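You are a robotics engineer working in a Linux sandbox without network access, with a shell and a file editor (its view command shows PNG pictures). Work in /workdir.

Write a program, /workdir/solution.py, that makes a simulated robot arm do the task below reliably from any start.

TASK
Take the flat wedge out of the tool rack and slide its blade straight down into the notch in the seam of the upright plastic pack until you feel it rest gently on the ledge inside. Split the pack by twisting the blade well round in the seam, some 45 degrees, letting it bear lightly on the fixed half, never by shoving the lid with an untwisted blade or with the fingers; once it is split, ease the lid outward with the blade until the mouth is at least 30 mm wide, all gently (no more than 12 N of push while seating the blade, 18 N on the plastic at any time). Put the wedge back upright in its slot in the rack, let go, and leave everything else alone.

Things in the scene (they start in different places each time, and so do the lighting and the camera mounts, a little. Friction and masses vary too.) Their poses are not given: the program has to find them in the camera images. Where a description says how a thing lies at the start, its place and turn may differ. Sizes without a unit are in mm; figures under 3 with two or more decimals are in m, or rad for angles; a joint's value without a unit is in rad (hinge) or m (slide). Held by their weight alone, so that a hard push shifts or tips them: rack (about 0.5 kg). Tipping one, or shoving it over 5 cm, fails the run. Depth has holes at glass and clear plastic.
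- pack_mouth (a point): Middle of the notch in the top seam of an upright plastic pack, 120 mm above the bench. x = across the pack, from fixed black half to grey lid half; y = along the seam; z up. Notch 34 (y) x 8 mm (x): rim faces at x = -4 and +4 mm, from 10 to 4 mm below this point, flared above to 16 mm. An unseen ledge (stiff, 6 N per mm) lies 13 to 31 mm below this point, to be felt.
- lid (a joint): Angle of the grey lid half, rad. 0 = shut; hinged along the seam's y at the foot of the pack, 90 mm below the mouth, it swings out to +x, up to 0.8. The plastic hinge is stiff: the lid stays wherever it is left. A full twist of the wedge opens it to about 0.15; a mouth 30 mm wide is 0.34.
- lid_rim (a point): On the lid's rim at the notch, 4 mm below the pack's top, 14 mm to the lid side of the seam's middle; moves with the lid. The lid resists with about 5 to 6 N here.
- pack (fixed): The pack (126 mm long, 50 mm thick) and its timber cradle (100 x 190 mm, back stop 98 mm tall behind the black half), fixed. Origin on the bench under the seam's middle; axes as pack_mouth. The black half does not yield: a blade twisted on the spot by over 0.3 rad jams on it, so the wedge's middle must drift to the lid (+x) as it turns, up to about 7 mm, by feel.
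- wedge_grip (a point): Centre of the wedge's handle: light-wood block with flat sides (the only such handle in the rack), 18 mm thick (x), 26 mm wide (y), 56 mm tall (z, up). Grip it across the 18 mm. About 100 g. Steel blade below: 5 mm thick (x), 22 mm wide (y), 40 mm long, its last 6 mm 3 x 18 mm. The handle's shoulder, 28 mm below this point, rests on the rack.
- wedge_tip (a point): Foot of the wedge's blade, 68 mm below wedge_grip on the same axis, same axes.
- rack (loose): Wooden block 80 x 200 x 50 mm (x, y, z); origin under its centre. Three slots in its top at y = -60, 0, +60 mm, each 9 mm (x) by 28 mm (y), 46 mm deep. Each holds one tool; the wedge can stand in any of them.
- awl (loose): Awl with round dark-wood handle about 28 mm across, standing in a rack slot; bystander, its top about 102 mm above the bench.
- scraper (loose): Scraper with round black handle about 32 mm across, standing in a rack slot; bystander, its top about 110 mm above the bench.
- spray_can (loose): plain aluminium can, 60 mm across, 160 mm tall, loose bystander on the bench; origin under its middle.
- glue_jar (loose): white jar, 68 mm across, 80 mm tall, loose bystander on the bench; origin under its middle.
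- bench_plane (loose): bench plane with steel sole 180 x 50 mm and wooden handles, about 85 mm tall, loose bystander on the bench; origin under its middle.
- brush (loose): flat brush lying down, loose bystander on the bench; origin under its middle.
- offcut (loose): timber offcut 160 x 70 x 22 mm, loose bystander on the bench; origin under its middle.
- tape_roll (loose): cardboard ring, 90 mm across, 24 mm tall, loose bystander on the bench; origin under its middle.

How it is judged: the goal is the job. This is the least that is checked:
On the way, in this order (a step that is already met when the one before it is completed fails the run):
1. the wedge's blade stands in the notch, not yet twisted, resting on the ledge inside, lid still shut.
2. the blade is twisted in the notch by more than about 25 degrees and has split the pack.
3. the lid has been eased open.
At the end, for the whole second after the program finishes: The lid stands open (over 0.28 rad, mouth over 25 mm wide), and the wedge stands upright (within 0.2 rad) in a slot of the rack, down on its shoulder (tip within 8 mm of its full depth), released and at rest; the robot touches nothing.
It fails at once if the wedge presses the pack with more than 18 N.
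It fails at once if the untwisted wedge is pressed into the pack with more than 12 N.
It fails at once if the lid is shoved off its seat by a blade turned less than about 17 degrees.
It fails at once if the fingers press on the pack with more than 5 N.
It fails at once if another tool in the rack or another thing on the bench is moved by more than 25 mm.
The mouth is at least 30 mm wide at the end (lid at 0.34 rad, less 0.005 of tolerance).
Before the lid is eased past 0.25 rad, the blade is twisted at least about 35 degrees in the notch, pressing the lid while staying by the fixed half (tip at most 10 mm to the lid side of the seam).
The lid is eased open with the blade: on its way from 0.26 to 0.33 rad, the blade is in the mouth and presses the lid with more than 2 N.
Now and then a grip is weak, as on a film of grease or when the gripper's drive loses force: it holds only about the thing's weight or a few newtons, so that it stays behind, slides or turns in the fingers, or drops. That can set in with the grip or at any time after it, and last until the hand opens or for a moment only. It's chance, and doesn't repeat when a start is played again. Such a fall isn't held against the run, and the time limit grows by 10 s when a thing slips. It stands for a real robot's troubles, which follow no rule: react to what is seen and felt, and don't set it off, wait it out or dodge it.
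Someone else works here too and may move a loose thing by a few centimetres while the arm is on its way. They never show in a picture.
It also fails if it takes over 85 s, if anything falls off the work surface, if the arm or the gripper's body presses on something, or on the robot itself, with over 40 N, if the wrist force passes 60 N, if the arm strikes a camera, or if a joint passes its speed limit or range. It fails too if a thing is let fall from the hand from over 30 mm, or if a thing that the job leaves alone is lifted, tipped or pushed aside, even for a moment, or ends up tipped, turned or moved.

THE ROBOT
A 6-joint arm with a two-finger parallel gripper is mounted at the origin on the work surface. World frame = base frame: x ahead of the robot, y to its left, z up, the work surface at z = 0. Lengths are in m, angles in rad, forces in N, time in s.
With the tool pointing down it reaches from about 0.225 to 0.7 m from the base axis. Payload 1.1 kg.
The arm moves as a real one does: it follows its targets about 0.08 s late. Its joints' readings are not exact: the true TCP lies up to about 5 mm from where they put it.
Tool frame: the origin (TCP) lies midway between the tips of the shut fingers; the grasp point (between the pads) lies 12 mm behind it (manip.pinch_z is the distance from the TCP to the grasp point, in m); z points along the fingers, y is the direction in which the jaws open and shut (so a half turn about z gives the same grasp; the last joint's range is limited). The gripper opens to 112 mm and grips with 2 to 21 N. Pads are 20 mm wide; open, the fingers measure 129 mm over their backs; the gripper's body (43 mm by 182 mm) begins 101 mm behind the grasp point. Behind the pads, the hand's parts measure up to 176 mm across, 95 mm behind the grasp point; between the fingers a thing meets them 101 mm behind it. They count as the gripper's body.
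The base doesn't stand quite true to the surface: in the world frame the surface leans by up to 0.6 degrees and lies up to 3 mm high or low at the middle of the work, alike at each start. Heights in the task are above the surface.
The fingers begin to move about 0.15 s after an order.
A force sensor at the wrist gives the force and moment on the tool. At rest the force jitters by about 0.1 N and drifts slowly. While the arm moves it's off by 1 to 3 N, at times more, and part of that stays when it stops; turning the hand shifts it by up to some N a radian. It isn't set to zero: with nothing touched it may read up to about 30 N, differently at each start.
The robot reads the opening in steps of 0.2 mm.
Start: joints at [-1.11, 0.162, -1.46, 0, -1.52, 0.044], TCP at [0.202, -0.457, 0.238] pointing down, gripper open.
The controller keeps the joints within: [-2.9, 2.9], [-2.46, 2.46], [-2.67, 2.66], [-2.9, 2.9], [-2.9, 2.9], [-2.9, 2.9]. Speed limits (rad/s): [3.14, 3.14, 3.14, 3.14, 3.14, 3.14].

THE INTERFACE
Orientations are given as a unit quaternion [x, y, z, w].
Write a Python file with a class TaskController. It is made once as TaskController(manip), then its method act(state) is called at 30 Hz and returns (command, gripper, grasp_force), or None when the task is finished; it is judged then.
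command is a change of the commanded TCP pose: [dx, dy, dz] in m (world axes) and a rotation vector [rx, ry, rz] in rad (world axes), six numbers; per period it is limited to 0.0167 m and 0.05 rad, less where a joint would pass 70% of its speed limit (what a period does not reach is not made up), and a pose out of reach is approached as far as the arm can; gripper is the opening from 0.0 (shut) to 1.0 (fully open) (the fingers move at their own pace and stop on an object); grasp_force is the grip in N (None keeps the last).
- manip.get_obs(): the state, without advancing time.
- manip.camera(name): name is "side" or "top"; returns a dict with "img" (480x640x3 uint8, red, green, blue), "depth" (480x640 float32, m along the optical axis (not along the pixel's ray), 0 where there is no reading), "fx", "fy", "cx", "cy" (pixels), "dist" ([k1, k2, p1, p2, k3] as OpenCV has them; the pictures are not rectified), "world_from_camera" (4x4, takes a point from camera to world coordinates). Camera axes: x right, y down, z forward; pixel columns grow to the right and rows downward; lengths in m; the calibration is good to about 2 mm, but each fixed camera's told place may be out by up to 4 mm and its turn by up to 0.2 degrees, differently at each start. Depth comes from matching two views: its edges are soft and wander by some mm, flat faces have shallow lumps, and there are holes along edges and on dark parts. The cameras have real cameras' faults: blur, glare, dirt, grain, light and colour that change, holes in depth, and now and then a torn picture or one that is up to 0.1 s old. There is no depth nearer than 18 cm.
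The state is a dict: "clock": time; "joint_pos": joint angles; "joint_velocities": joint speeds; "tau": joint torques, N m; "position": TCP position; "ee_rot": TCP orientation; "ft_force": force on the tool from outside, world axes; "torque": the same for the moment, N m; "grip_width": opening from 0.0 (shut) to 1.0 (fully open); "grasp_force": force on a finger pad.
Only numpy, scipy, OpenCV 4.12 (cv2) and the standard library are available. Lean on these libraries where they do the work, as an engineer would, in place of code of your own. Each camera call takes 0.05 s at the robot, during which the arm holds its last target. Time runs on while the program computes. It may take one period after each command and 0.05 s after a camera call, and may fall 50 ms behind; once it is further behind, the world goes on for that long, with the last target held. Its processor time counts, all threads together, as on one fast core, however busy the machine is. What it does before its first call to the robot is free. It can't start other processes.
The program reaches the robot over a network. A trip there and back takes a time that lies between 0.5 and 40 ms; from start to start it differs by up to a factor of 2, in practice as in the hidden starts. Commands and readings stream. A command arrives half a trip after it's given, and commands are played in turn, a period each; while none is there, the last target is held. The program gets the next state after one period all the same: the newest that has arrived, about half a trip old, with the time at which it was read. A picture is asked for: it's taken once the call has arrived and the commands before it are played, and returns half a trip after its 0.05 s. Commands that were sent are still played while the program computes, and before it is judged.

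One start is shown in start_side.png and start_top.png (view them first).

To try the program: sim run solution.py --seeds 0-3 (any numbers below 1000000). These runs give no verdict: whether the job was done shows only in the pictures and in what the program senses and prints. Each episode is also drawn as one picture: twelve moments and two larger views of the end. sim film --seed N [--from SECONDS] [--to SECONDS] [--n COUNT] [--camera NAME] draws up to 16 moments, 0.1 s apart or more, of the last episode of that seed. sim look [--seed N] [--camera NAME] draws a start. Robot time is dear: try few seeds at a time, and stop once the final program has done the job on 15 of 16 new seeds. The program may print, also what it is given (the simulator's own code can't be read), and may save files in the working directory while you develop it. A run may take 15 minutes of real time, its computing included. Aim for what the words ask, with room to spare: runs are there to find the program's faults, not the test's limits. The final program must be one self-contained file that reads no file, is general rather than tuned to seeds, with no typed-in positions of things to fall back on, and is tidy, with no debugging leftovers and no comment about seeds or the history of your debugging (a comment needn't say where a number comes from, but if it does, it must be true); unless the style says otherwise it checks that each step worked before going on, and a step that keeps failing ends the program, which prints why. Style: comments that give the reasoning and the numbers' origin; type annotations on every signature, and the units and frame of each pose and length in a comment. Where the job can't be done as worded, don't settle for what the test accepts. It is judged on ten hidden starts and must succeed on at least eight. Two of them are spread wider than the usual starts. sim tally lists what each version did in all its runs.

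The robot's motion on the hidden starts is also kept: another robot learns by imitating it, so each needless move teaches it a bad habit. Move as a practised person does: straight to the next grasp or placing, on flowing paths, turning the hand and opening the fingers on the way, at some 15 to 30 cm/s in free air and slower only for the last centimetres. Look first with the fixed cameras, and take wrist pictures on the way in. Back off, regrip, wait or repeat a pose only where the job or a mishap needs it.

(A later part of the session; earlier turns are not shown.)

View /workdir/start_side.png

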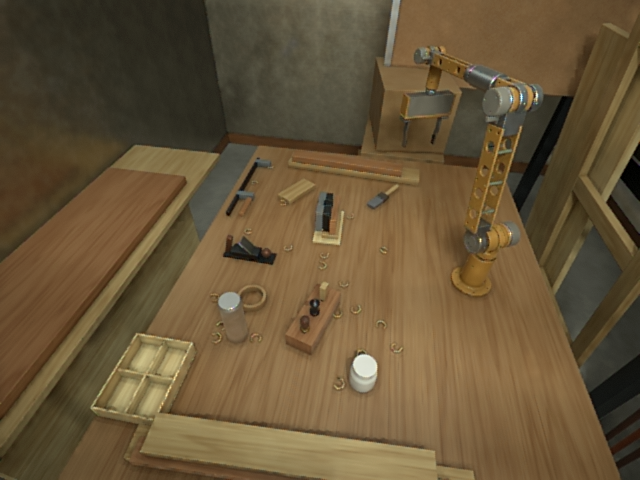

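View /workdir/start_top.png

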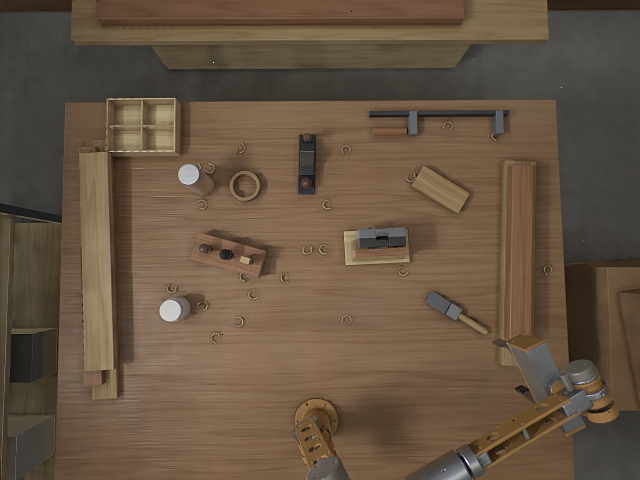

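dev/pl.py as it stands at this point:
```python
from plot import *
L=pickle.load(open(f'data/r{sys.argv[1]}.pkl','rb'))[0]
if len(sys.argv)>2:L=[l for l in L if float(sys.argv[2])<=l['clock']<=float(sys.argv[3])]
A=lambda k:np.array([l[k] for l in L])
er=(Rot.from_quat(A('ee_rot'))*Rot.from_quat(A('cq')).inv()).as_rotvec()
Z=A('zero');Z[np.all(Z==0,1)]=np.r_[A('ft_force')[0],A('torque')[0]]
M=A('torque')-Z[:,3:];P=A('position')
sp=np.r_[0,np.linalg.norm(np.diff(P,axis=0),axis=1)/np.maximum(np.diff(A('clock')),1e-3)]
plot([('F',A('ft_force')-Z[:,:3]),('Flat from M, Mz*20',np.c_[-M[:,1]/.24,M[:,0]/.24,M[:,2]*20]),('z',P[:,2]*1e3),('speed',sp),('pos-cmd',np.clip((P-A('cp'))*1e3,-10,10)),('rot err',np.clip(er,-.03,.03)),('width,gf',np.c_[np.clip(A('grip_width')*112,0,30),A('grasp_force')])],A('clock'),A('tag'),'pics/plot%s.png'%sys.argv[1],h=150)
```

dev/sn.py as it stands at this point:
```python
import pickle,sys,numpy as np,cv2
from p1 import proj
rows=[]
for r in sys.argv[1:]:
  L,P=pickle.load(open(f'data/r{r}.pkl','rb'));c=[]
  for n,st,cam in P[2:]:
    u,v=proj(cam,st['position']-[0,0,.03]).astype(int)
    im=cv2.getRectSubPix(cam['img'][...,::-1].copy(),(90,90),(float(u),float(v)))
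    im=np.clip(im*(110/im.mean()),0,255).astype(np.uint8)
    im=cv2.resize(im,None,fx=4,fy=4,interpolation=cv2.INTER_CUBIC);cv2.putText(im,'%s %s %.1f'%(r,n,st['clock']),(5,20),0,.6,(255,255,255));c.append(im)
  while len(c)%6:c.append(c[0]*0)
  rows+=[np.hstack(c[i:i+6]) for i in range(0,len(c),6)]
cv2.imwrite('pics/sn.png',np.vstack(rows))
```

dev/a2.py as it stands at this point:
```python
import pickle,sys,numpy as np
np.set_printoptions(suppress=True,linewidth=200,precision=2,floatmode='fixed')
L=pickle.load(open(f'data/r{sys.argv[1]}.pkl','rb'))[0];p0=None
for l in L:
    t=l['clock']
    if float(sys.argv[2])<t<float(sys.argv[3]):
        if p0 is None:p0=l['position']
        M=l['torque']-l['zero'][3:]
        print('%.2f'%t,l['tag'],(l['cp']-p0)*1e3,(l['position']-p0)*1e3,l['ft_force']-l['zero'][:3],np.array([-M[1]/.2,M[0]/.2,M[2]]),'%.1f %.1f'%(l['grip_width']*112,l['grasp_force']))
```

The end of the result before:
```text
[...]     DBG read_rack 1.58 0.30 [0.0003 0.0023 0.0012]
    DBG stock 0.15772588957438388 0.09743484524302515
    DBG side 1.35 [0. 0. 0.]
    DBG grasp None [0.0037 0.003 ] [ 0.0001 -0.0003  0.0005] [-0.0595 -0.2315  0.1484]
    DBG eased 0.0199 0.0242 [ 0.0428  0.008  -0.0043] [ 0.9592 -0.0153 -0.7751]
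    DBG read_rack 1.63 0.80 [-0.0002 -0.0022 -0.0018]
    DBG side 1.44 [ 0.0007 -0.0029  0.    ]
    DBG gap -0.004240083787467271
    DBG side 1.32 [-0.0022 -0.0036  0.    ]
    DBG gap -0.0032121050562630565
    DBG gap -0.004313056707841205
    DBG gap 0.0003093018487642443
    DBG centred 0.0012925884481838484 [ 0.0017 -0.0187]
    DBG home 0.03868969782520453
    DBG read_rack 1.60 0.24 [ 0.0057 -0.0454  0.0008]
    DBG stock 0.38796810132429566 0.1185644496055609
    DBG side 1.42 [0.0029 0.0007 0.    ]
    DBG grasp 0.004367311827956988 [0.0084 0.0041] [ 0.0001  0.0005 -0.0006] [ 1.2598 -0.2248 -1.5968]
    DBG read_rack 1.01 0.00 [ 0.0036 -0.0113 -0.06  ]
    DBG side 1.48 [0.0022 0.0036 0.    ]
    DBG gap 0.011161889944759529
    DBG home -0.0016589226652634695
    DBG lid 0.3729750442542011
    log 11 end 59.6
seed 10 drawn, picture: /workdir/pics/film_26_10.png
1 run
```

```bash
cd /workdir; python3 dev/pl.py 10 10 23;python3 dev/pl.py 11 10 46; python3 dev/sn.py 11; python3 dev/a2.py 11 33 38 | awk 'NR%3==0'
```

View /workdir/pics/plot10.png

View /workdir/pics/plot11.png

View /workdir/pics/sn.png

```text
33.08 put_b.come_.glide [ -5.39  -7.05 -34.48] [-2.67 -5.72 -9.42] [-1.21  0.05  0.47] [-0.20 -0.34 -0.03] 18.0 21.0
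33.18 put_b.come_.glide [ -5.39  -7.05 -56.21] [ -4.46  -9.13 -27.73] [-1.73 -0.83  0.61] [-0.04 -0.31 -0.03] 18.0 21.0
33.28 put_b.come_.glide [ -5.39  -7.05 -70.96] [ -5.24  -8.84 -49.62] [-0.28  1.02 -0.53] [-0.09 -0.12 -0.02] 18.0 21.0
33.44 put_b.glide [ -5.39  -7.05 -80.25] [ -5.82  -8.64 -70.56] [ 0.78 -1.15 -0.83] [-0.08 -0.01  0.01] 18.0 21.0
33.54 put_b.glide [ -5.39  -7.05 -89.07] [ -4.70  -9.10 -76.06] [ 0.44 -1.34  1.11] [ 0.01 -0.00  0.00] 18.0 21.0
33.64 put_b.glide [ -5.39  -7.05 -97.68] [ -3.45  -9.21 -85.80] [ 0.92 -1.95  0.73] [ 0.34 -0.04 -0.03] 18.0 21.0
33.74 put_b.glide [  -5.39   -7.05 -103.96] [ -4.79  -8.20 -95.48] [-0.06 -0.87  1.04] [ 0.09  0.07 -0.00] 18.0 21.0
33.84 put_b.glide [  -5.39   -7.05 -107.37] [  -5.44   -7.54 -102.74] [ 1.09 -2.14 -0.27] [0.01 0.02 0.01] 18.0 21.0
33.94 put_b.try_g.land.feel_ [  -5.39   -7.05 -109.47] [  -5.21   -7.37 -106.64] [ 0.22  0.33 -0.53] [-0.09 -0.13 -0.01] 18.0 21.0
34.04 put_b.try_g.land.feel_ [  -5.39   -7.05 -111.57] [  -4.65   -7.43 -108.65] [ 0.05 -0.26  0.63] [-0.01 -0.04  0.01] 18.0 21.0
34.14 put_b.try_g.land.feel_ [  -5.39   -7.05 -113.67] [  -4.13   -7.55 -110.67] [ 0.00 -0.23  1.05] [ 0.08 -0.05  0.00] 18.0 21.0
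34.24 put_b.try_g.land.feel_ [  -5.39   -7.05 -115.77] [  -4.49   -7.39 -112.84] [-0.77  0.12  0.25] [-0.04  0.00 -0.02] 18.0 21.0
34.34 put_b.try_g.land.feel_ [  -5.39   -7.05 -117.87] [  -4.56   -7.35 -114.61] [ 0.10 -0.02  1.39] [-0.10  0.15 -0.00] 18.0 21.0
34.44 put_b.try_g.land.feel_ [  -5.39   -7.05 -119.97] [  -4.56   -7.39 -114.90] [ 0.53 -0.20  3.59] [0.02 0.09 0.01] 18.0 21.0
34.54 put_b.try_g.land [  -5.39   -7.04 -115.22] [  -4.53   -7.42 -115.14] [ 0.36 -0.39  5.06] [-0.02  0.20 -0.01] 18.0 21.0
34.64 put_b.try_g.land [  -5.39   -7.04 -114.83] [  -4.57   -7.41 -115.13] [ 0.29 -0.47  4.89] [0.05 0.19 0.00] 18.0 21.0
34.74 put_b.try_g.glide [  -5.21   -7.12 -114.13] [  -4.57   -7.40 -115.11] [ 0.51 -0.42  4.69] [0.04 0.20 0.01] 18.0 21.0
34.84 put_b.try_g.glide [  -4.69   -7.36 -112.49] [  -4.78   -7.30 -114.91] [ 1.11 -1.10  1.78] [ 0.72 -0.17  0.00] 18.0 21.0
34.94 put_b.try_g.centr.feel_ [  -5.09   -7.53 -112.13] [  -5.77   -6.75 -114.53] [0.12 0.15 0.12] [ 0.12 -0.09  0.00] 18.0 21.0
35.04 put_b.try_g.centr.feel_ [  -6.64   -7.91 -112.13] [  -6.03   -6.65 -114.40] [ 0.26  0.04 -0.13] [ 0.05 -0.08  0.01] 18.0 21.0
35.14 put_b.try_g.centr.feel_ [  -8.20   -8.29 -112.13] [  -6.17   -6.80 -114.29] [-0.06 -0.39 -0.80] [ 0.01  0.00 -0.00] 18.0 21.0
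35.24 put_b.try_g.centr.feel_ [  -9.75   -8.67 -112.13] [  -6.90   -7.58 -113.43] [-0.02 -0.23 -0.80] [ 0.08 -0.10 -0.00] 18.0 21.0
35.34 put_b.try_g.centr.feel_ [ -11.31   -9.05 -112.13] [  -8.56   -8.30 -112.81] [ 0.24 -0.05 -0.77] [ 0.02 -0.09 -0.01] 18.0 21.0
35.44 put_b.try_g.centr.feel_ [ -12.86   -9.43 -112.13] [ -10.32   -8.87 -112.32] [ 0.56 -0.30 -1.01] [-0.02 -0.06  0.01] 18.0 21.0
35.54 put_b.try_g.centr.feel_ [ -14.41   -9.80 -112.13] [ -12.05   -9.39 -111.97] [ 0.11  0.44 -0.61] [ 0.07 -0.06 -0.01] 18.0 21.0
35.64 put_b.try_g.centr.glide [ -14.85   -9.91 -112.13] [ -13.72   -9.85 -111.77] [ 0.17  0.06 -0.62] [ 0.02 -0.09 -0.01] 18.0 21.0
35.74 put_b.try_g.centr.glide [ -11.85   -9.18 -112.13] [ -15.24   -9.77 -111.65] [ 0.03 -0.01 -0.65] [-0.02 -0.08 -0.00] 18.0 21.0
35.84 put_b.try_g.centr.glide [  -8.06   -8.26 -112.13] [ -15.02   -9.10 -111.51] [-0.08 -0.33 -2.01] [-0.36 -0.01  0.01] 18.0 21.0
35.94 put_b.try_g.centr.glide [  -5.96   -7.74 -112.13] [  -9.57   -8.95 -111.14] [ 0.90 -0.59 -1.33] [-0.07 -0.00  0.01] 18.0 21.0
36.04 put_b.hop.glide [  -5.56   -7.65 -111.87] [  -6.01   -8.54 -111.03] [ 0.60 -0.06 -1.11] [ 0.01 -0.11  0.00] 18.0 21.0
36.20 put_b.hop.glide [  -5.55   -7.66 -109.23] [  -5.34   -7.99 -111.26] [ 0.27  0.44 -0.54] [-0.04 -0.05  0.00] 18.0 21.0
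36.30 put_b.hop.glide [  -4.58  -11.07 -107.03] [  -5.35   -7.89 -109.54] [ 0.05 -0.28 -0.83] [-0.05  0.03  0.02] 18.0 21.0
36.40 put_b.hop.glide [  -3.67  -14.22 -107.03] [  -5.00   -8.53 -106.46] [-0.20  0.74 -0.61] [-0.52  0.20  0.01] 18.0 21.0
36.50 put_b.try_g.land.feel_ [  -3.50  -14.82 -107.73] [  -1.32  -11.40 -106.34] [-0.54  0.15 -1.01] [ 0.16  0.04 -0.01] 18.0 21.0
36.60 put_b.try_g.land.feel_ [  -3.50  -14.82 -109.83] [  -1.90  -13.53 -106.88] [-0.08 -0.38  0.33] [ 0.07 -0.12 -0.01] 18.0 21.0
36.70 put_b.try_g.land.feel_ [  -3.50  -14.82 -111.93] [  -2.78  -16.18 -107.84] [ 0.23 -0.72  0.34] [-0.05 -0.16 -0.01] 18.0 21.0
36.80 put_b.try_g.land.feel_ [  -3.50  -14.82 -114.03] [  -1.86  -16.63 -109.33] [ 0.36 -0.20  0.01] [ 0.03  0.11 -0.00] 18.0 21.0
36.90 put_b.try_g.land.feel_ [  -3.50  -14.82 -116.13] [  -1.91  -16.73 -111.98] [-0.75  0.59 -0.38] [0.01 0.09 0.01] 18.0 21.0
37.00 put_b.try_g.land.feel_ [  -3.50  -14.82 -118.23] [  -2.90  -16.34 -114.74] [ 0.10 -0.18 -0.36] [-0.03  0.12 -0.00] 18.0 21.0
37.10 put_b.try_g.land.feel_ [  -3.50  -14.92 -120.23] [  -2.17  -17.09 -115.97] [ 0.34 -1.29  2.47] [-0.26 -1.02  0.01] 18.0 21.0
37.20 put_b.try_g.land [  -3.46  -15.16 -116.62] [  -1.80  -17.41 -116.36] [ 0.76 -1.34  2.14] [ 0.88 -1.44 -0.01] 18.0 21.0
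37.30 put_b.try_g.land [  -3.08  -15.70 -116.70] [  -2.92  -17.38 -116.21] [ 0.25 -1.02  3.18] [ 1.27 -1.65 -0.04] 18.0 21.0
37.40 put_b.try_g.glide [  -3.01  -16.20 -115.95] [  -3.32  -17.40 -116.14] [ 1.12 -1.07  2.73] [ 1.20 -1.68 -0.02] 18.0 21.0
37.50 put_b.try_g.glide [  -3.20  -17.05 -113.95] [  -3.59  -17.18 -115.91] [ 0.77 -1.68  1.89] [ 0.72 -1.82 -0.01] 18.0 21.0
37.60 put_b.try_g.glide [  -3.28  -17.39 -113.15] [  -3.93  -16.10 -115.13] [-0.08 -0.84  0.99] [ 0.12 -1.44  0.02] 18.0 21.0
37.70 put_b.try_g.centr.feel_ [  -4.83  -17.77 -113.15] [  -3.51  -15.27 -114.61] [ 0.41 -0.07  0.96] [ 0.37 -0.60 -0.01] 18.0 21.0
37.80 put_b.try_g.centr.feel_ [  -6.39  -18.14 -113.15] [  -3.89  -15.82 -114.72] [-0.55 -0.10  0.37] [ 0.20 -0.31 -0.00] 18.0 21.0
37.90 put_b.try_g.centr.feel_ [  -7.94  -18.52 -113.15] [  -5.04  -16.62 -114.69] [ 0.30  0.59 -0.50] [ 0.36  0.10 -0.02] 18.0 21.0
```

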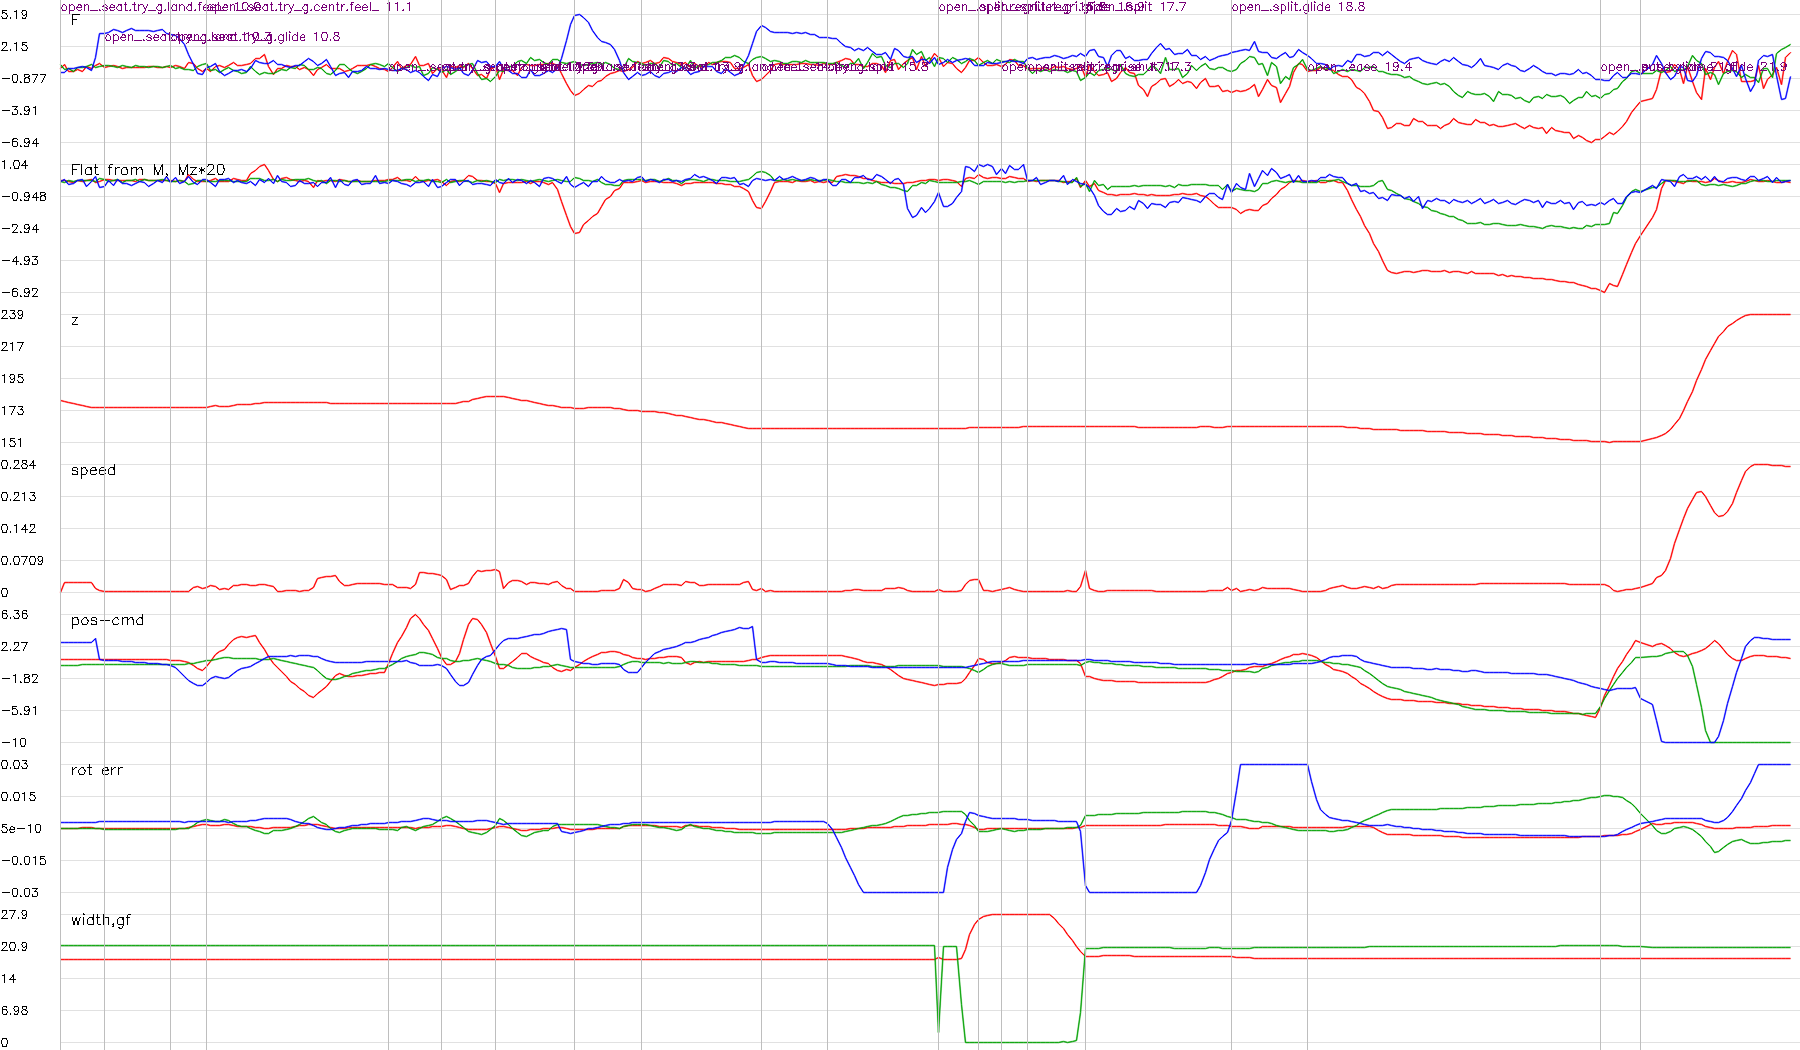

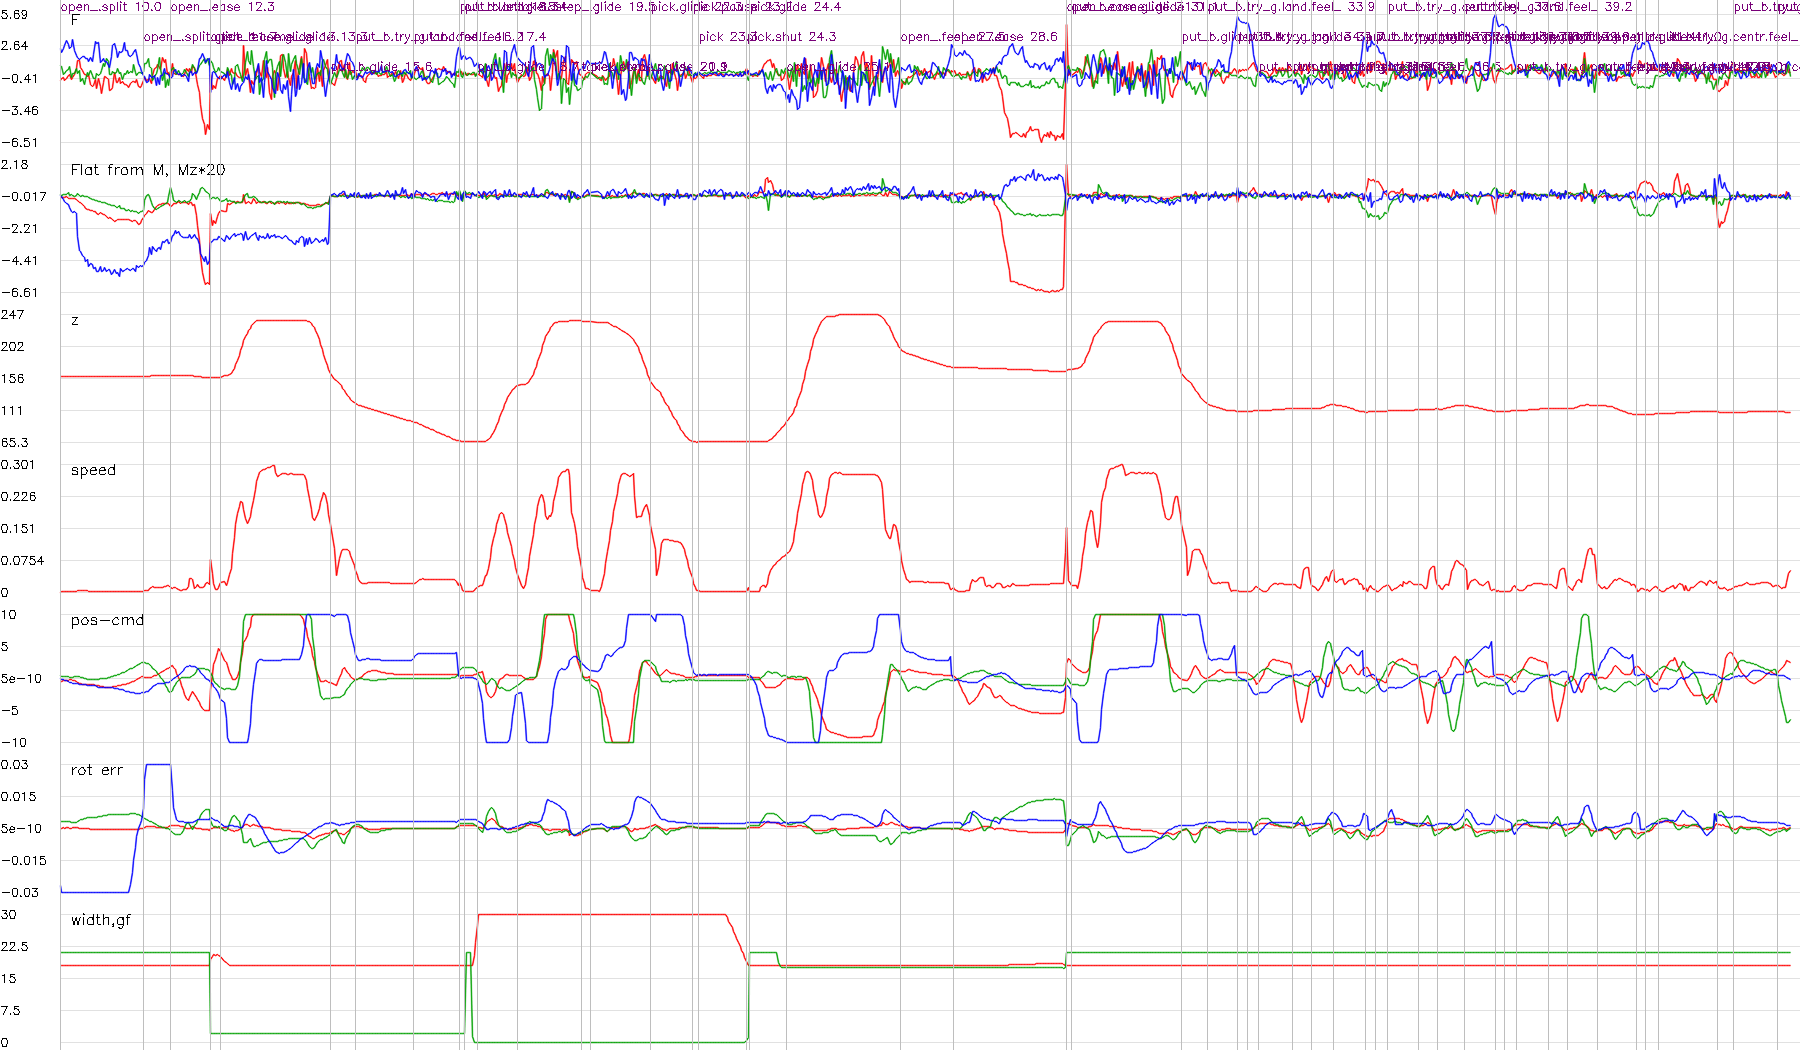

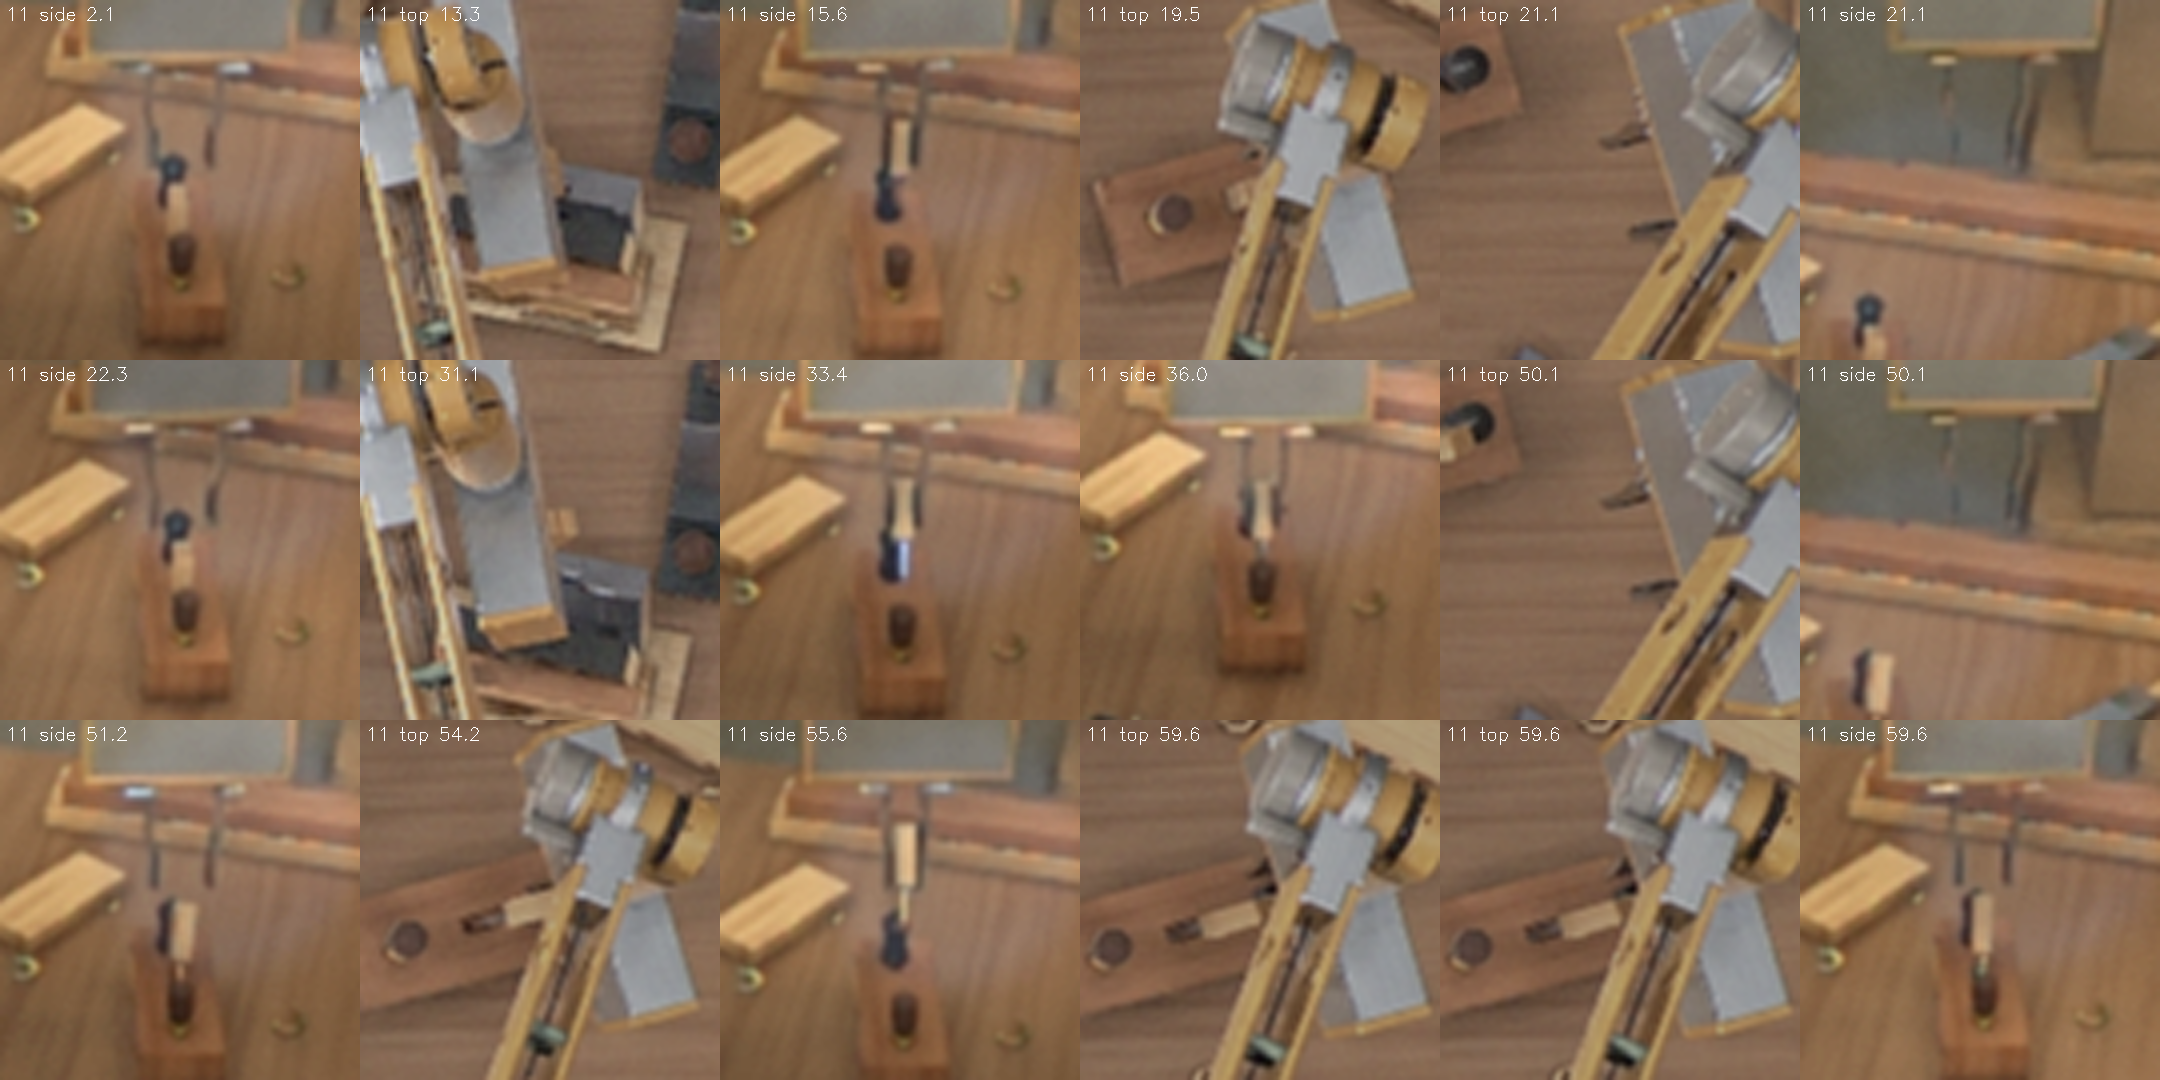

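```bash
cd /workdir; python3 - <<'E'
import pickle,numpy as np
np.set_printoptions(suppress=True,linewidth=200,precision=1,floatmode='fixed')
for r in (9,7,4):
    L=pickle.load(open(f'data/r{r}.pkl','rb'))[0]
    p0=[l for l in L if 'split' in l['tag']][0]['position'];print(r)
    for l in [l for l in L if l['tag'].endswith('ease')][::5]:
        print((l['position']-p0)*1e3,(l['cp']-p0)*1e3,l['ft_force']-l['zero'][:3])
for r in range(12):
    L=pickle.load(open(f'data/r{r}.pkl','rb'))[0]
    g=np.array([l['grasp_force'] for l in L if l['tag'].startswith(('open','seat','split','ease'))]);w=np.array([l['grip_width']*112 for l in L if l['tag'].startswith(('open','seat','split','ease'))])
    print(r,np.percentile(g,[0,5,50]),w.min(),w.max())
E
python3 dev/a2.py 11 24.2 26.0 | cut -c1-200; python3 dev/a2.py 9 5.8 6.6
```

```text
9
[ 4.1 -1.0  1.1] [ 3.0 -0.7  1.1] [-0.6 -0.3 -0.3]
[ 4.3 -1.0  0.9] [ 5.0 -1.1 -0.1] [-0.3  0.6 -0.3]
[ 5.2 -1.3  0.2] [ 7.9 -1.7 -1.1] [-1.9  0.5  0.9]
[ 6.2 -1.5 -0.8] [11.0 -1.4 -0.6] [-6.0  1.7  2.2]
[ 8.4 -1.8 -1.9] [14.1 -1.2 -0.5] [-5.7  1.4  1.9]
[11.0 -2.2 -2.4] [17.2 -0.9 -0.5] [-5.6  1.2  0.8]
[13.6 -2.6 -3.0] [20.3 -0.7 -1.2] [-6.2  0.6  0.4]
[16.4 -3.0 -3.8] [23.5 -0.4 -1.8] [-5.8  0.2  0.5]
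[19.5 -2.9 -4.4] [26.6 -0.2 -2.4] [-5.9  0.2  1.1]
[22.7 -2.6 -4.8] [29.7  0.1 -2.8] [-5.8  0.3  0.7]
[25.8 -2.4 -5.3] [32.8  0.3 -3.3] [-5.9  0.9  0.8]
[28.6 -2.3 -6.1] [35.9  0.6 -4.0] [-5.9  0.1  0.1]
[31.4 -2.2 -7.0] [39.0  0.8 -4.7] [-6.4  0.2  0.3]
7
[3.0 2.4 0.8] [3.9 2.9 1.1] [ 1.6 -1.2 -0.3]
[3.2 2.5 0.5] [ 5.9  3.3 -0.1] [ 0.9 -1.0 -0.4]
[5.5 3.5 0.3] [ 8.8  3.9 -0.9] [ 0.1 -0.6  0.1]
[ 7.2  4.4 -1.1] [11.7  5.0 -1.2] [-3.3 -1.5  1.5]
[ 8.3  6.0 -3.0] [14.4  6.4 -1.3] [-3.9 -3.2  0.7]
[11.0  6.8 -3.8] [17.2  7.8 -1.7] [-5.0 -2.3  0.3]
[13.9  7.4 -4.5] [20.0  9.2 -2.2] [-4.6 -2.6  0.5]
[16.8  8.0 -5.3] [22.8 10.7 -2.9] [-5.3 -2.4 -0.1]
[19.6  8.6 -6.2] [25.5 12.1 -3.4] [-4.3 -2.7  0.4]
[22.2  9.2 -7.1] [28.3 13.5 -3.5] [-4.7 -3.1 -0.4]
[24.4 10.4 -7.8] [31.1 14.9 -3.2] [-5.7 -2.7 -0.8]
[26.7 11.6 -8.1] [33.9 16.3 -2.6] [-5.4 -2.9 -1.5]
[28.9 13.8 -7.7] [36.6 17.7 -2.1] [-6.2 -3.4 -2.4]
[31.1 16.2 -7.4] [39.4 19.1 -1.8] [-6.1 -3.0 -1.3]
4
[ 3.1 -1.8  1.6] [ 2.7 -1.5  1.1] [ 0.9 -0.1  0.1]
[ 3.3 -1.7  1.6] [ 4.7 -2.1  0.4] [ 0.7 -0.6  0.4]
[ 5.2 -2.2  0.7] [ 7.5 -3.1 -0.6] [ 1.0 -0.0  0.1]
[ 6.0 -1.1 -0.9] [10.5 -3.7 -0.9] [-2.2  0.1  0.5]
[ 7.9 -0.7 -2.0] [13.6 -3.8 -1.3] [-4.7  0.4  0.9]
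[10.8 -1.4 -2.7] [16.7 -3.9 -1.6] [-5.2  0.7  0.9]
[13.6 -1.9 -3.6] [19.8 -4.1 -2.2] [-5.1 -0.1  0.1]
[16.5 -2.1 -4.6] [22.9 -4.2 -2.8] [-5.3  0.1  0.7]
[19.3 -2.3 -5.5] [26.1 -4.3 -3.1] [-5.5 -0.4  0.2]
[22.0 -2.4 -6.2] [29.2 -4.5 -3.0] [-5.7 -0.2 -0.2]
[24.7 -2.2 -6.6] [32.3 -4.6 -2.5] [-5.6  0.0  0.0]
[27.5 -1.8 -6.4] [35.4 -4.7 -2.1] [-6.5  0.6 -1.2]
[30.4 -1.6 -6.2] [38.4 -5.0 -1.8] [-5.6  0.7 -1.2]
[33.1 -1.7 -6.1] [41.3 -5.9 -1.6] [-6.2  0.9 -1.2]
0 [21.0 21.0 21.0] 18.02236559139785 18.02236559139785
1 [20.8 20.9 20.9] 18.02236559139785 18.02236559139785
2 [20.9 20.9 21.0] 18.02236559139785 18.02236559139785
3 [21.0 21.0 21.0] 18.02236559139785 18.02236559139785
4 [20.9 20.9 20.9] 18.02236559139785 18.02236559139785
5 [20.9 20.9 20.9] 18.02236559139785 18.02236559139785
6 [21.0 21.0 21.0] 18.02236559139785 18.02236559139785
7 [20.9 21.0 21.0] 18.02236559139785 18.02236559139785
8 [20.9 20.9 20.9] 18.02236559139785 18.02236559139785
9 [ 0.0 21.0 21.0] 12.307956989247312 18.02236559139785
10 [ 0.0 20.4 21.0] 18.02236559139785 27.91268817204301
11 [ 1.9 17.5 21.0] 18.02236559139785 20.439999999999998
24.23 pick [-0.42  0.42 -0.48] [0.00 0.00 0.00] [-0.15  0.20 -0.09] [0.00 0.06 0.01] 20.7 0.0
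24.26 pick [-0.42  0.42 -0.48] [0.04 0.04 0.02] [0.09 0.03 0.22] [-0.03  0.06  0.00] 19.8 0.0
24.29 pick.shut [-0.42  0.42 -0.48] [0.03 0.08 0.02] [ 0.52 -0.15 -0.09] [-0.22 -0.03  0.00] 18.9 0.3
24.32 pick.shut [-0.42  0.42 -0.48] [-0.31  0.13  0.01] [-0.05 -0.62  0.32] [ 0.02 -0.21  0.01] 18.0 1.1
24.36 pick.glide [-0.42  0.42 -0.32] [-0.34  0.15  0.01] [-0.09 -0.20 -0.02] [-0.13 -0.23  0.01] 18.0 21.0
24.39 pick.glide [-0.42  0.42 -0.16] [-0.34  0.15  0.01] [-0.12 -0.07 -0.07] [-0.06 -0.08 -0.00] 18.0 21.0
24.43 pick.glide [-0.42  0.42  0.15] [-0.34  0.15  0.01] [-0.23 -0.04 -0.08] [-0.11 -0.13  0.01] 18.0 21.0
24.46 pick.glide [-0.42  0.42  0.61] [-0.34  0.15  0.01] [-0.17 -0.06  0.04] [ 0.07 -0.12  0.01] 18.0 21.0
24.49 pick.glide [-0.42  0.42  1.23] [-0.34  0.15  0.01] [-0.13 -0.14  0.07] [-0.03 -0.22  0.01] 18.0 21.0
24.52 pick.glide [-0.42  0.42  1.97] [-0.34  0.15  0.01] [-0.31 -0.07 -0.12] [-0.01 -0.10  0.01] 18.0 21.0
24.56 pick.glide [-0.42  0.42  2.86] [-0.39  0.19  0.01] [ 0.28 -0.04 -0.10] [ 0.33 -0.12  0.02] 18.0 21.0
24.59 pick.glide [-0.42  0.42  3.88] [-0.73  0.37  0.02] [0.12 0.18 0.15] [ 0.31 -0.08  0.03] 18.0 21.0
24.62 pick.glide [-0.42  0.42  5.03] [-1.17  0.61  0.03] [0.47 0.30 0.41] [ 0.28 -0.14  0.02] 18.0 21.0
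24.66 pick.glide [-0.42  0.42  6.33] [-1.66  0.85  0.06] [ 0.95 -0.29 -0.33] [ 0.36 -0.19 -0.00] 18.0 21.0
24.69 pick.glide [-0.42  0.42  7.76] [-1.88  1.10  0.19] [ 1.00  0.11 -1.30] [1.34 0.16 0.00] 18.0 21.0
24.73 pick.glide [-0.42  0.42  9.32] [-1.91  1.38  0.81] [ 1.29 -0.49 -1.87] [ 1.51 -0.52  0.00] 18.0 21.0
24.76 pick.glide [-0.42  0.42 11.02] [-1.88  1.44  2.05] [ 1.23 -0.57 -1.43] [ 1.06 -1.18  0.02] 18.0 21.0
24.79 pick.glide [-0.42  0.42 12.86] [-1.90  1.31  3.72] [ 1.33  0.17 -1.11] [1.29 0.19 0.00] 18.0 21.0
24.82 pick.glide [-0.42  0.42 14.83] [-1.86  1.20  5.64] [ 0.60 -0.64 -1.66] [0.94 0.09 0.01] 18.0 21.0
24.86 pick.glide [-0.42  0.42 16.94] [-1.85  1.26  7.72] [ 0.93 -0.37 -1.07] [0.49 0.07 0.01] 18.0 21.0
24.89 pick.glide [-0.42  0.42 19.19] [-1.83  1.31  9.89] [ 0.31  0.36 -1.44] [0.08 0.05 0.02] 18.0 21.0
24.93 pick.glide [-0.42  0.42 21.57] [-1.74  1.25 12.16] [ 0.25  0.53 -1.11] [0.04 0.06 0.01] 18.0 21.0
24.96 pick.glide [-0.42  0.42 24.09] [-1.55  1.07 14.58] [-0.17 -0.13 -0.99] [0.03 0.09 0.01] 18.0 18.6
24.99 pick.glide [-0.42  0.42 26.74] [-1.37  0.83 17.16] [-0.07 -0.20 -1.01] [ 0.04 -0.03  0.02] 18.0 17.7
25.02 pick.glide [-0.42  0.42 29.53] [-1.15  0.72 19.86] [-0.65  0.42 -1.13] [-0.04 -0.14 -0.00] 18.0 17.5
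25.06 pick.glide [-0.42  0.42 32.46] [-0.89  0.79 22.65] [-0.47  0.04 -1.63] [0.18 0.03 0.00] 18.0 17.5
25.09 pick.glide [-0.42  0.42 35.52] [-0.69  0.76 25.55] [ 0.11  0.47 -1.78] [0.08 0.09 0.02] 18.0 17.5
25.12 open_.glide [-0.42  0.42 38.96] [-0.57  0.66 28.53] [ 0.28  0.57 -2.44] [-0.01 -0.08 -0.00] 18.0 17.5
25.16 open_.glide [-0.42  0.42 43.13] [-0.49  0.51 31.61] [-0.77 -0.05 -1.95] [ 0.00 -0.03  0.02] 18.0 17.5
25.19 open_.glide [-0.42  0.42 48.06] [-0.45  0.47 34.81] [-1.47 -0.32 -2.72] [-0.04 -0.10  0.01] 18.0 17.5
25.23 open_.glide [-0.42  0.42 53.76] [-0.43  0.59 38.28] [-0.38  0.52 -1.47] [0.04 0.13 0.01] 18.0 17.5
25.26 open_.glide [-0.42  0.42 60.23] [-0.51  0.64 42.25] [ 0.29 -0.73 -2.11] [-0.02  0.06  0.01] 18.0 17.5
25.29 open_.glide [-0.42  0.42 67.45] [-0.60  0.59 46.91] [ 0.20  1.05 -2.19] [0.05 0.00 0.01] 18.0 17.5
25.32 open_.glide [-0.42  0.42 75.45] [-0.65  0.55 52.33] [ 0.30 -1.23 -2.54] [-0.01  0.06 -0.00] 18.0 17.5
25.36 open_.glide [-0.42  0.42 84.20] [-0.61  0.64 58.52] [ 0.92  0.34 -3.43] [-0.05  0.05  0.01] 18.0 17.5
25.39 open_.glide [-0.42  0.42 93.43] [-0.60  0.65 65.47] [-0.24  0.47 -3.25] [-0.00  0.10 -0.00] 18.0 17.5
25.43 open_.glide [ -0.42   0.42 102.67] [-0.62  0.58 73.20] [ 0.96  0.04 -1.12] [ 0.03 -0.06  0.01] 18.0 17.5
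25.46 open_.glide [ -0.42   0.42 111.92] [-0.58  0.56 81.65] [ 0.27 -1.65  0.60] [-0.04  0.00  0.01] 18.0 17.5
25.49 open_.glide [ -0.42   0.42 121.16] [-0.44  0.57 90.66] [-0.12 -1.11  1.56] [0.08 0.06 0.01] 18.0 17.5
25.52 open_.glide [ -0.41   0.46 130.29] [ -0.26   0.49 100.00] [ 1.41 -1.51  0.43] [ 0.03 -0.00  0.00] 18.0 17.5
25.56 open_.glide [ -0.22   1.10 138.71] [ -0.11   0.36 109.45] [-0.50 -1.00 -2.68] [ 0.06 -0.06  0.02] 18.0 17.5
25.59 open_.glide [  0.20   2.51 146.25] [  0.01   0.35 118.86] [-0.37  0.27 -0.87] [0.00 0.12 0.01] 18.0 17.5
25.62 open_.glide [  0.84   4.64 152.82] [  0.14   0.35 128.07] [ 0.90 -0.96 -1.08] [ 0.01 -0.04  0.01] 18.0 17.5
25.66 open_.glide [  1.67   7.41 158.47] [  0.34   0.59 136.82] [-0.49 -0.41 -1.59] [-0.06 -0.21 -0.01] 18.0 17.5
25.69 open_.glide [  2.69  10.82 163.30] [  0.72   1.51 144.82] [-2.26 -0.32 -0.19] [-0.09 -0.28  0.02] 18.0 17.5
25.73 open_.glide [  3.90  14.88 167.41] [  1.30   3.21 151.91] [-2.05 -1.24  0.40] [-0.06 -0.25  0.01] 18.0 17.5
25.76 open_.glide [  5.32  19.64 170.85] [  2.03   5.62 158.03] [-1.63 -0.24 -0.40] [-0.13 -0.24  0.00] 18.0 17.5
25.79 open_.glide [  6.98  25.20 173.63] [  2.92   8.72 163.23] [-0.23 -0.98  1.11] [-0.07 -0.16  0.01] 18.0 17.5
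25.82 open_.glide [  8.91  31.67 175.72] [  4.00  12.51 167.58] [0.49 0.33 0.33] [-0.07 -0.18  0.00] 18.0 17.5
25.86 open_.glide [ 11.10  39.02 177.05] [  5.30  17.04 171.16] [ 1.50  0.22 -0.60] [-0.08 -0.21  0.00] 18.0 17.5
25.89 open_.glide [ 13.54  47.21 177.57] [  6.86  22.40 174.02] [ 0.73 -2.24  0.56] [-0.13 -0.27  0.01] 18.0 17.5
25.93 open_.glide [ 16.17  56.00 177.58] [  8.69  28.59 176.20] [-0.72 -2.23 -0.25] [-0.13 -0.14  0.01] 18.0 17.5
25.96 open_.glide [ 18.81  64.86 177.58] [ 10.81  35.62 177.71] [ 0.28 -2.02 -1.11] [-0.14 -0.15  0.00] 18.0 17.5
25.99 open_.glide [ 21.45  73.72 177.58] [ 13.17  43.49 178.53] [ 1.00 -0.59 -0.94] [-0.07 -0.16  0.01] 18.0 17.5
5.82 pick.shut [ 1.26  0.10 -0.06] [0.00 0.00 0.00] [-1.13 -0.43  0.40] [0.02 0.00 0.01] 20.2 0.0
5.85 pick.shut [ 1.26  0.10 -0.06] [-0.56 -0.30  0.10] [-1.08 -0.37  0.92] [-0.41  0.03  0.01] 18.9 0.2
5.88 pick.glide [1.26 0.10 0.10] [-0.49 -0.34  0.15] [-0.44  0.09 -0.06] [-0.03  0.01  0.01] 18.0 21.0
5.92 pick.glide [1.26 0.10 0.26] [-0.34 -0.32  0.14] [-0.42  0.26 -0.41] [0.02 0.15 0.02] 18.0 21.0
5.95 pick.glide [1.26 0.10 0.57] [-0.32 -0.34  0.14] [-0.50  0.19 -0.18] [-0.07  0.16 -0.00] 18.0 21.0
5.98 pick.glide [1.26 0.10 1.03] [-0.32 -0.34  0.14] [-0.45 -0.02 -0.25] [-0.02  0.06  0.01] 18.0 21.0
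6.02 pick.glide [1.26 0.10 1.65] [-0.31 -0.34  0.15] [-0.27  0.06 -0.56] [-0.09  0.11  0.01] 18.0 21.0
6.05 pick.glide [1.26 0.10 2.40] [-0.25 -0.36  0.16] [-0.26  0.23 -1.25] [-0.00  0.09  0.02] 18.0 21.0
6.08 pick.glide [1.26 0.10 3.28] [ 0.04 -0.34  0.35] [-0.31 -0.30 -0.93] [ 0.03  0.04 -0.00] 18.0 8.9
6.12 pick.glide [1.26 0.10 4.30] [ 0.18 -0.39  0.77] [-0.61 -0.56 -0.40] [-0.22 -0.15  0.01] 18.0 4.4
6.15 pick.glide [1.26 0.10 5.46] [ 0.40 -0.40  1.25] [-0.38  0.21 -0.23] [-0.18 -0.03  0.02] 18.0 3.7
6.18 pick.glide [1.26 0.10 6.75] [ 0.57 -0.42  1.72] [-0.50  0.33 -0.51] [-0.20 -0.01  0.02] 18.0 3.6
6.22 pick.glide [1.26 0.10 8.18] [ 0.60 -0.49  2.27] [-0.70  0.33 -0.33] [-0.22  0.03  0.01] 18.0 3.5
6.25 pick.glide [1.26 0.10 9.74] [ 0.63 -0.57  3.00] [-0.66  0.69 -0.10] [-0.12 -0.05  0.00] 18.0 3.5
6.28 pick.glide [ 1.26  0.10 11.44] [ 0.66 -0.67  4.11] [-1.03 -0.23  0.21] [-0.07 -0.03  0.02] 18.0 3.5
6.32 pick.glide [ 1.26  0.10 13.28] [ 0.74 -0.75  5.57] [-0.68 -0.37  0.16] [-0.26 -0.04  0.02] 18.0 3.5
6.35 pick.glide [ 1.26  0.10 15.25] [ 0.87 -0.74  7.29] [-0.47 -0.31  0.20] [-0.20 -0.07  0.00] 18.0 3.5
6.38 pick.glide [ 1.26  0.10 17.36] [ 0.99 -0.65  9.23] [-0.31 -0.13 -0.28] [-0.08 -0.02  0.02] 18.0 3.5
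6.42 pick.glide [ 1.26  0.10 19.61] [ 1.12 -0.60 11.34] [-0.43 -0.26  0.12] [-0.19  0.03  0.02] 18.0 3.5
6.45 pick.glide [ 1.26  0.10 21.99] [ 1.25 -0.57 13.59] [-0.11  0.44 -0.02] [-0.08 -0.05  0.02] 18.0 3.5
6.48 pick.glide [ 1.26  0.10 24.51] [ 1.36 -0.53 15.96] [-0.91  0.36  0.69] [-0.24 -0.04  0.01] 18.0 3.5
6.52 pick.glide [ 1.26  0.10 27.16] [ 1.43 -0.48 18.42] [-1.09  0.11 -0.15] [-0.20  0.04  0.00] 18.0 3.5
6.55 pick.glide [ 1.26  0.10 29.95] [ 1.50 -0.46 21.00] [-0.83  0.21 -0.38] [-0.28 -0.07  0.00] 18.0 3.5
6.58 pick.glide [ 1.26  0.10 32.88] [ 1.56 -0.45 23.68] [-0.57 -0.18 -0.21] [-0.13  0.00  0.01] 18.0 3.5
```

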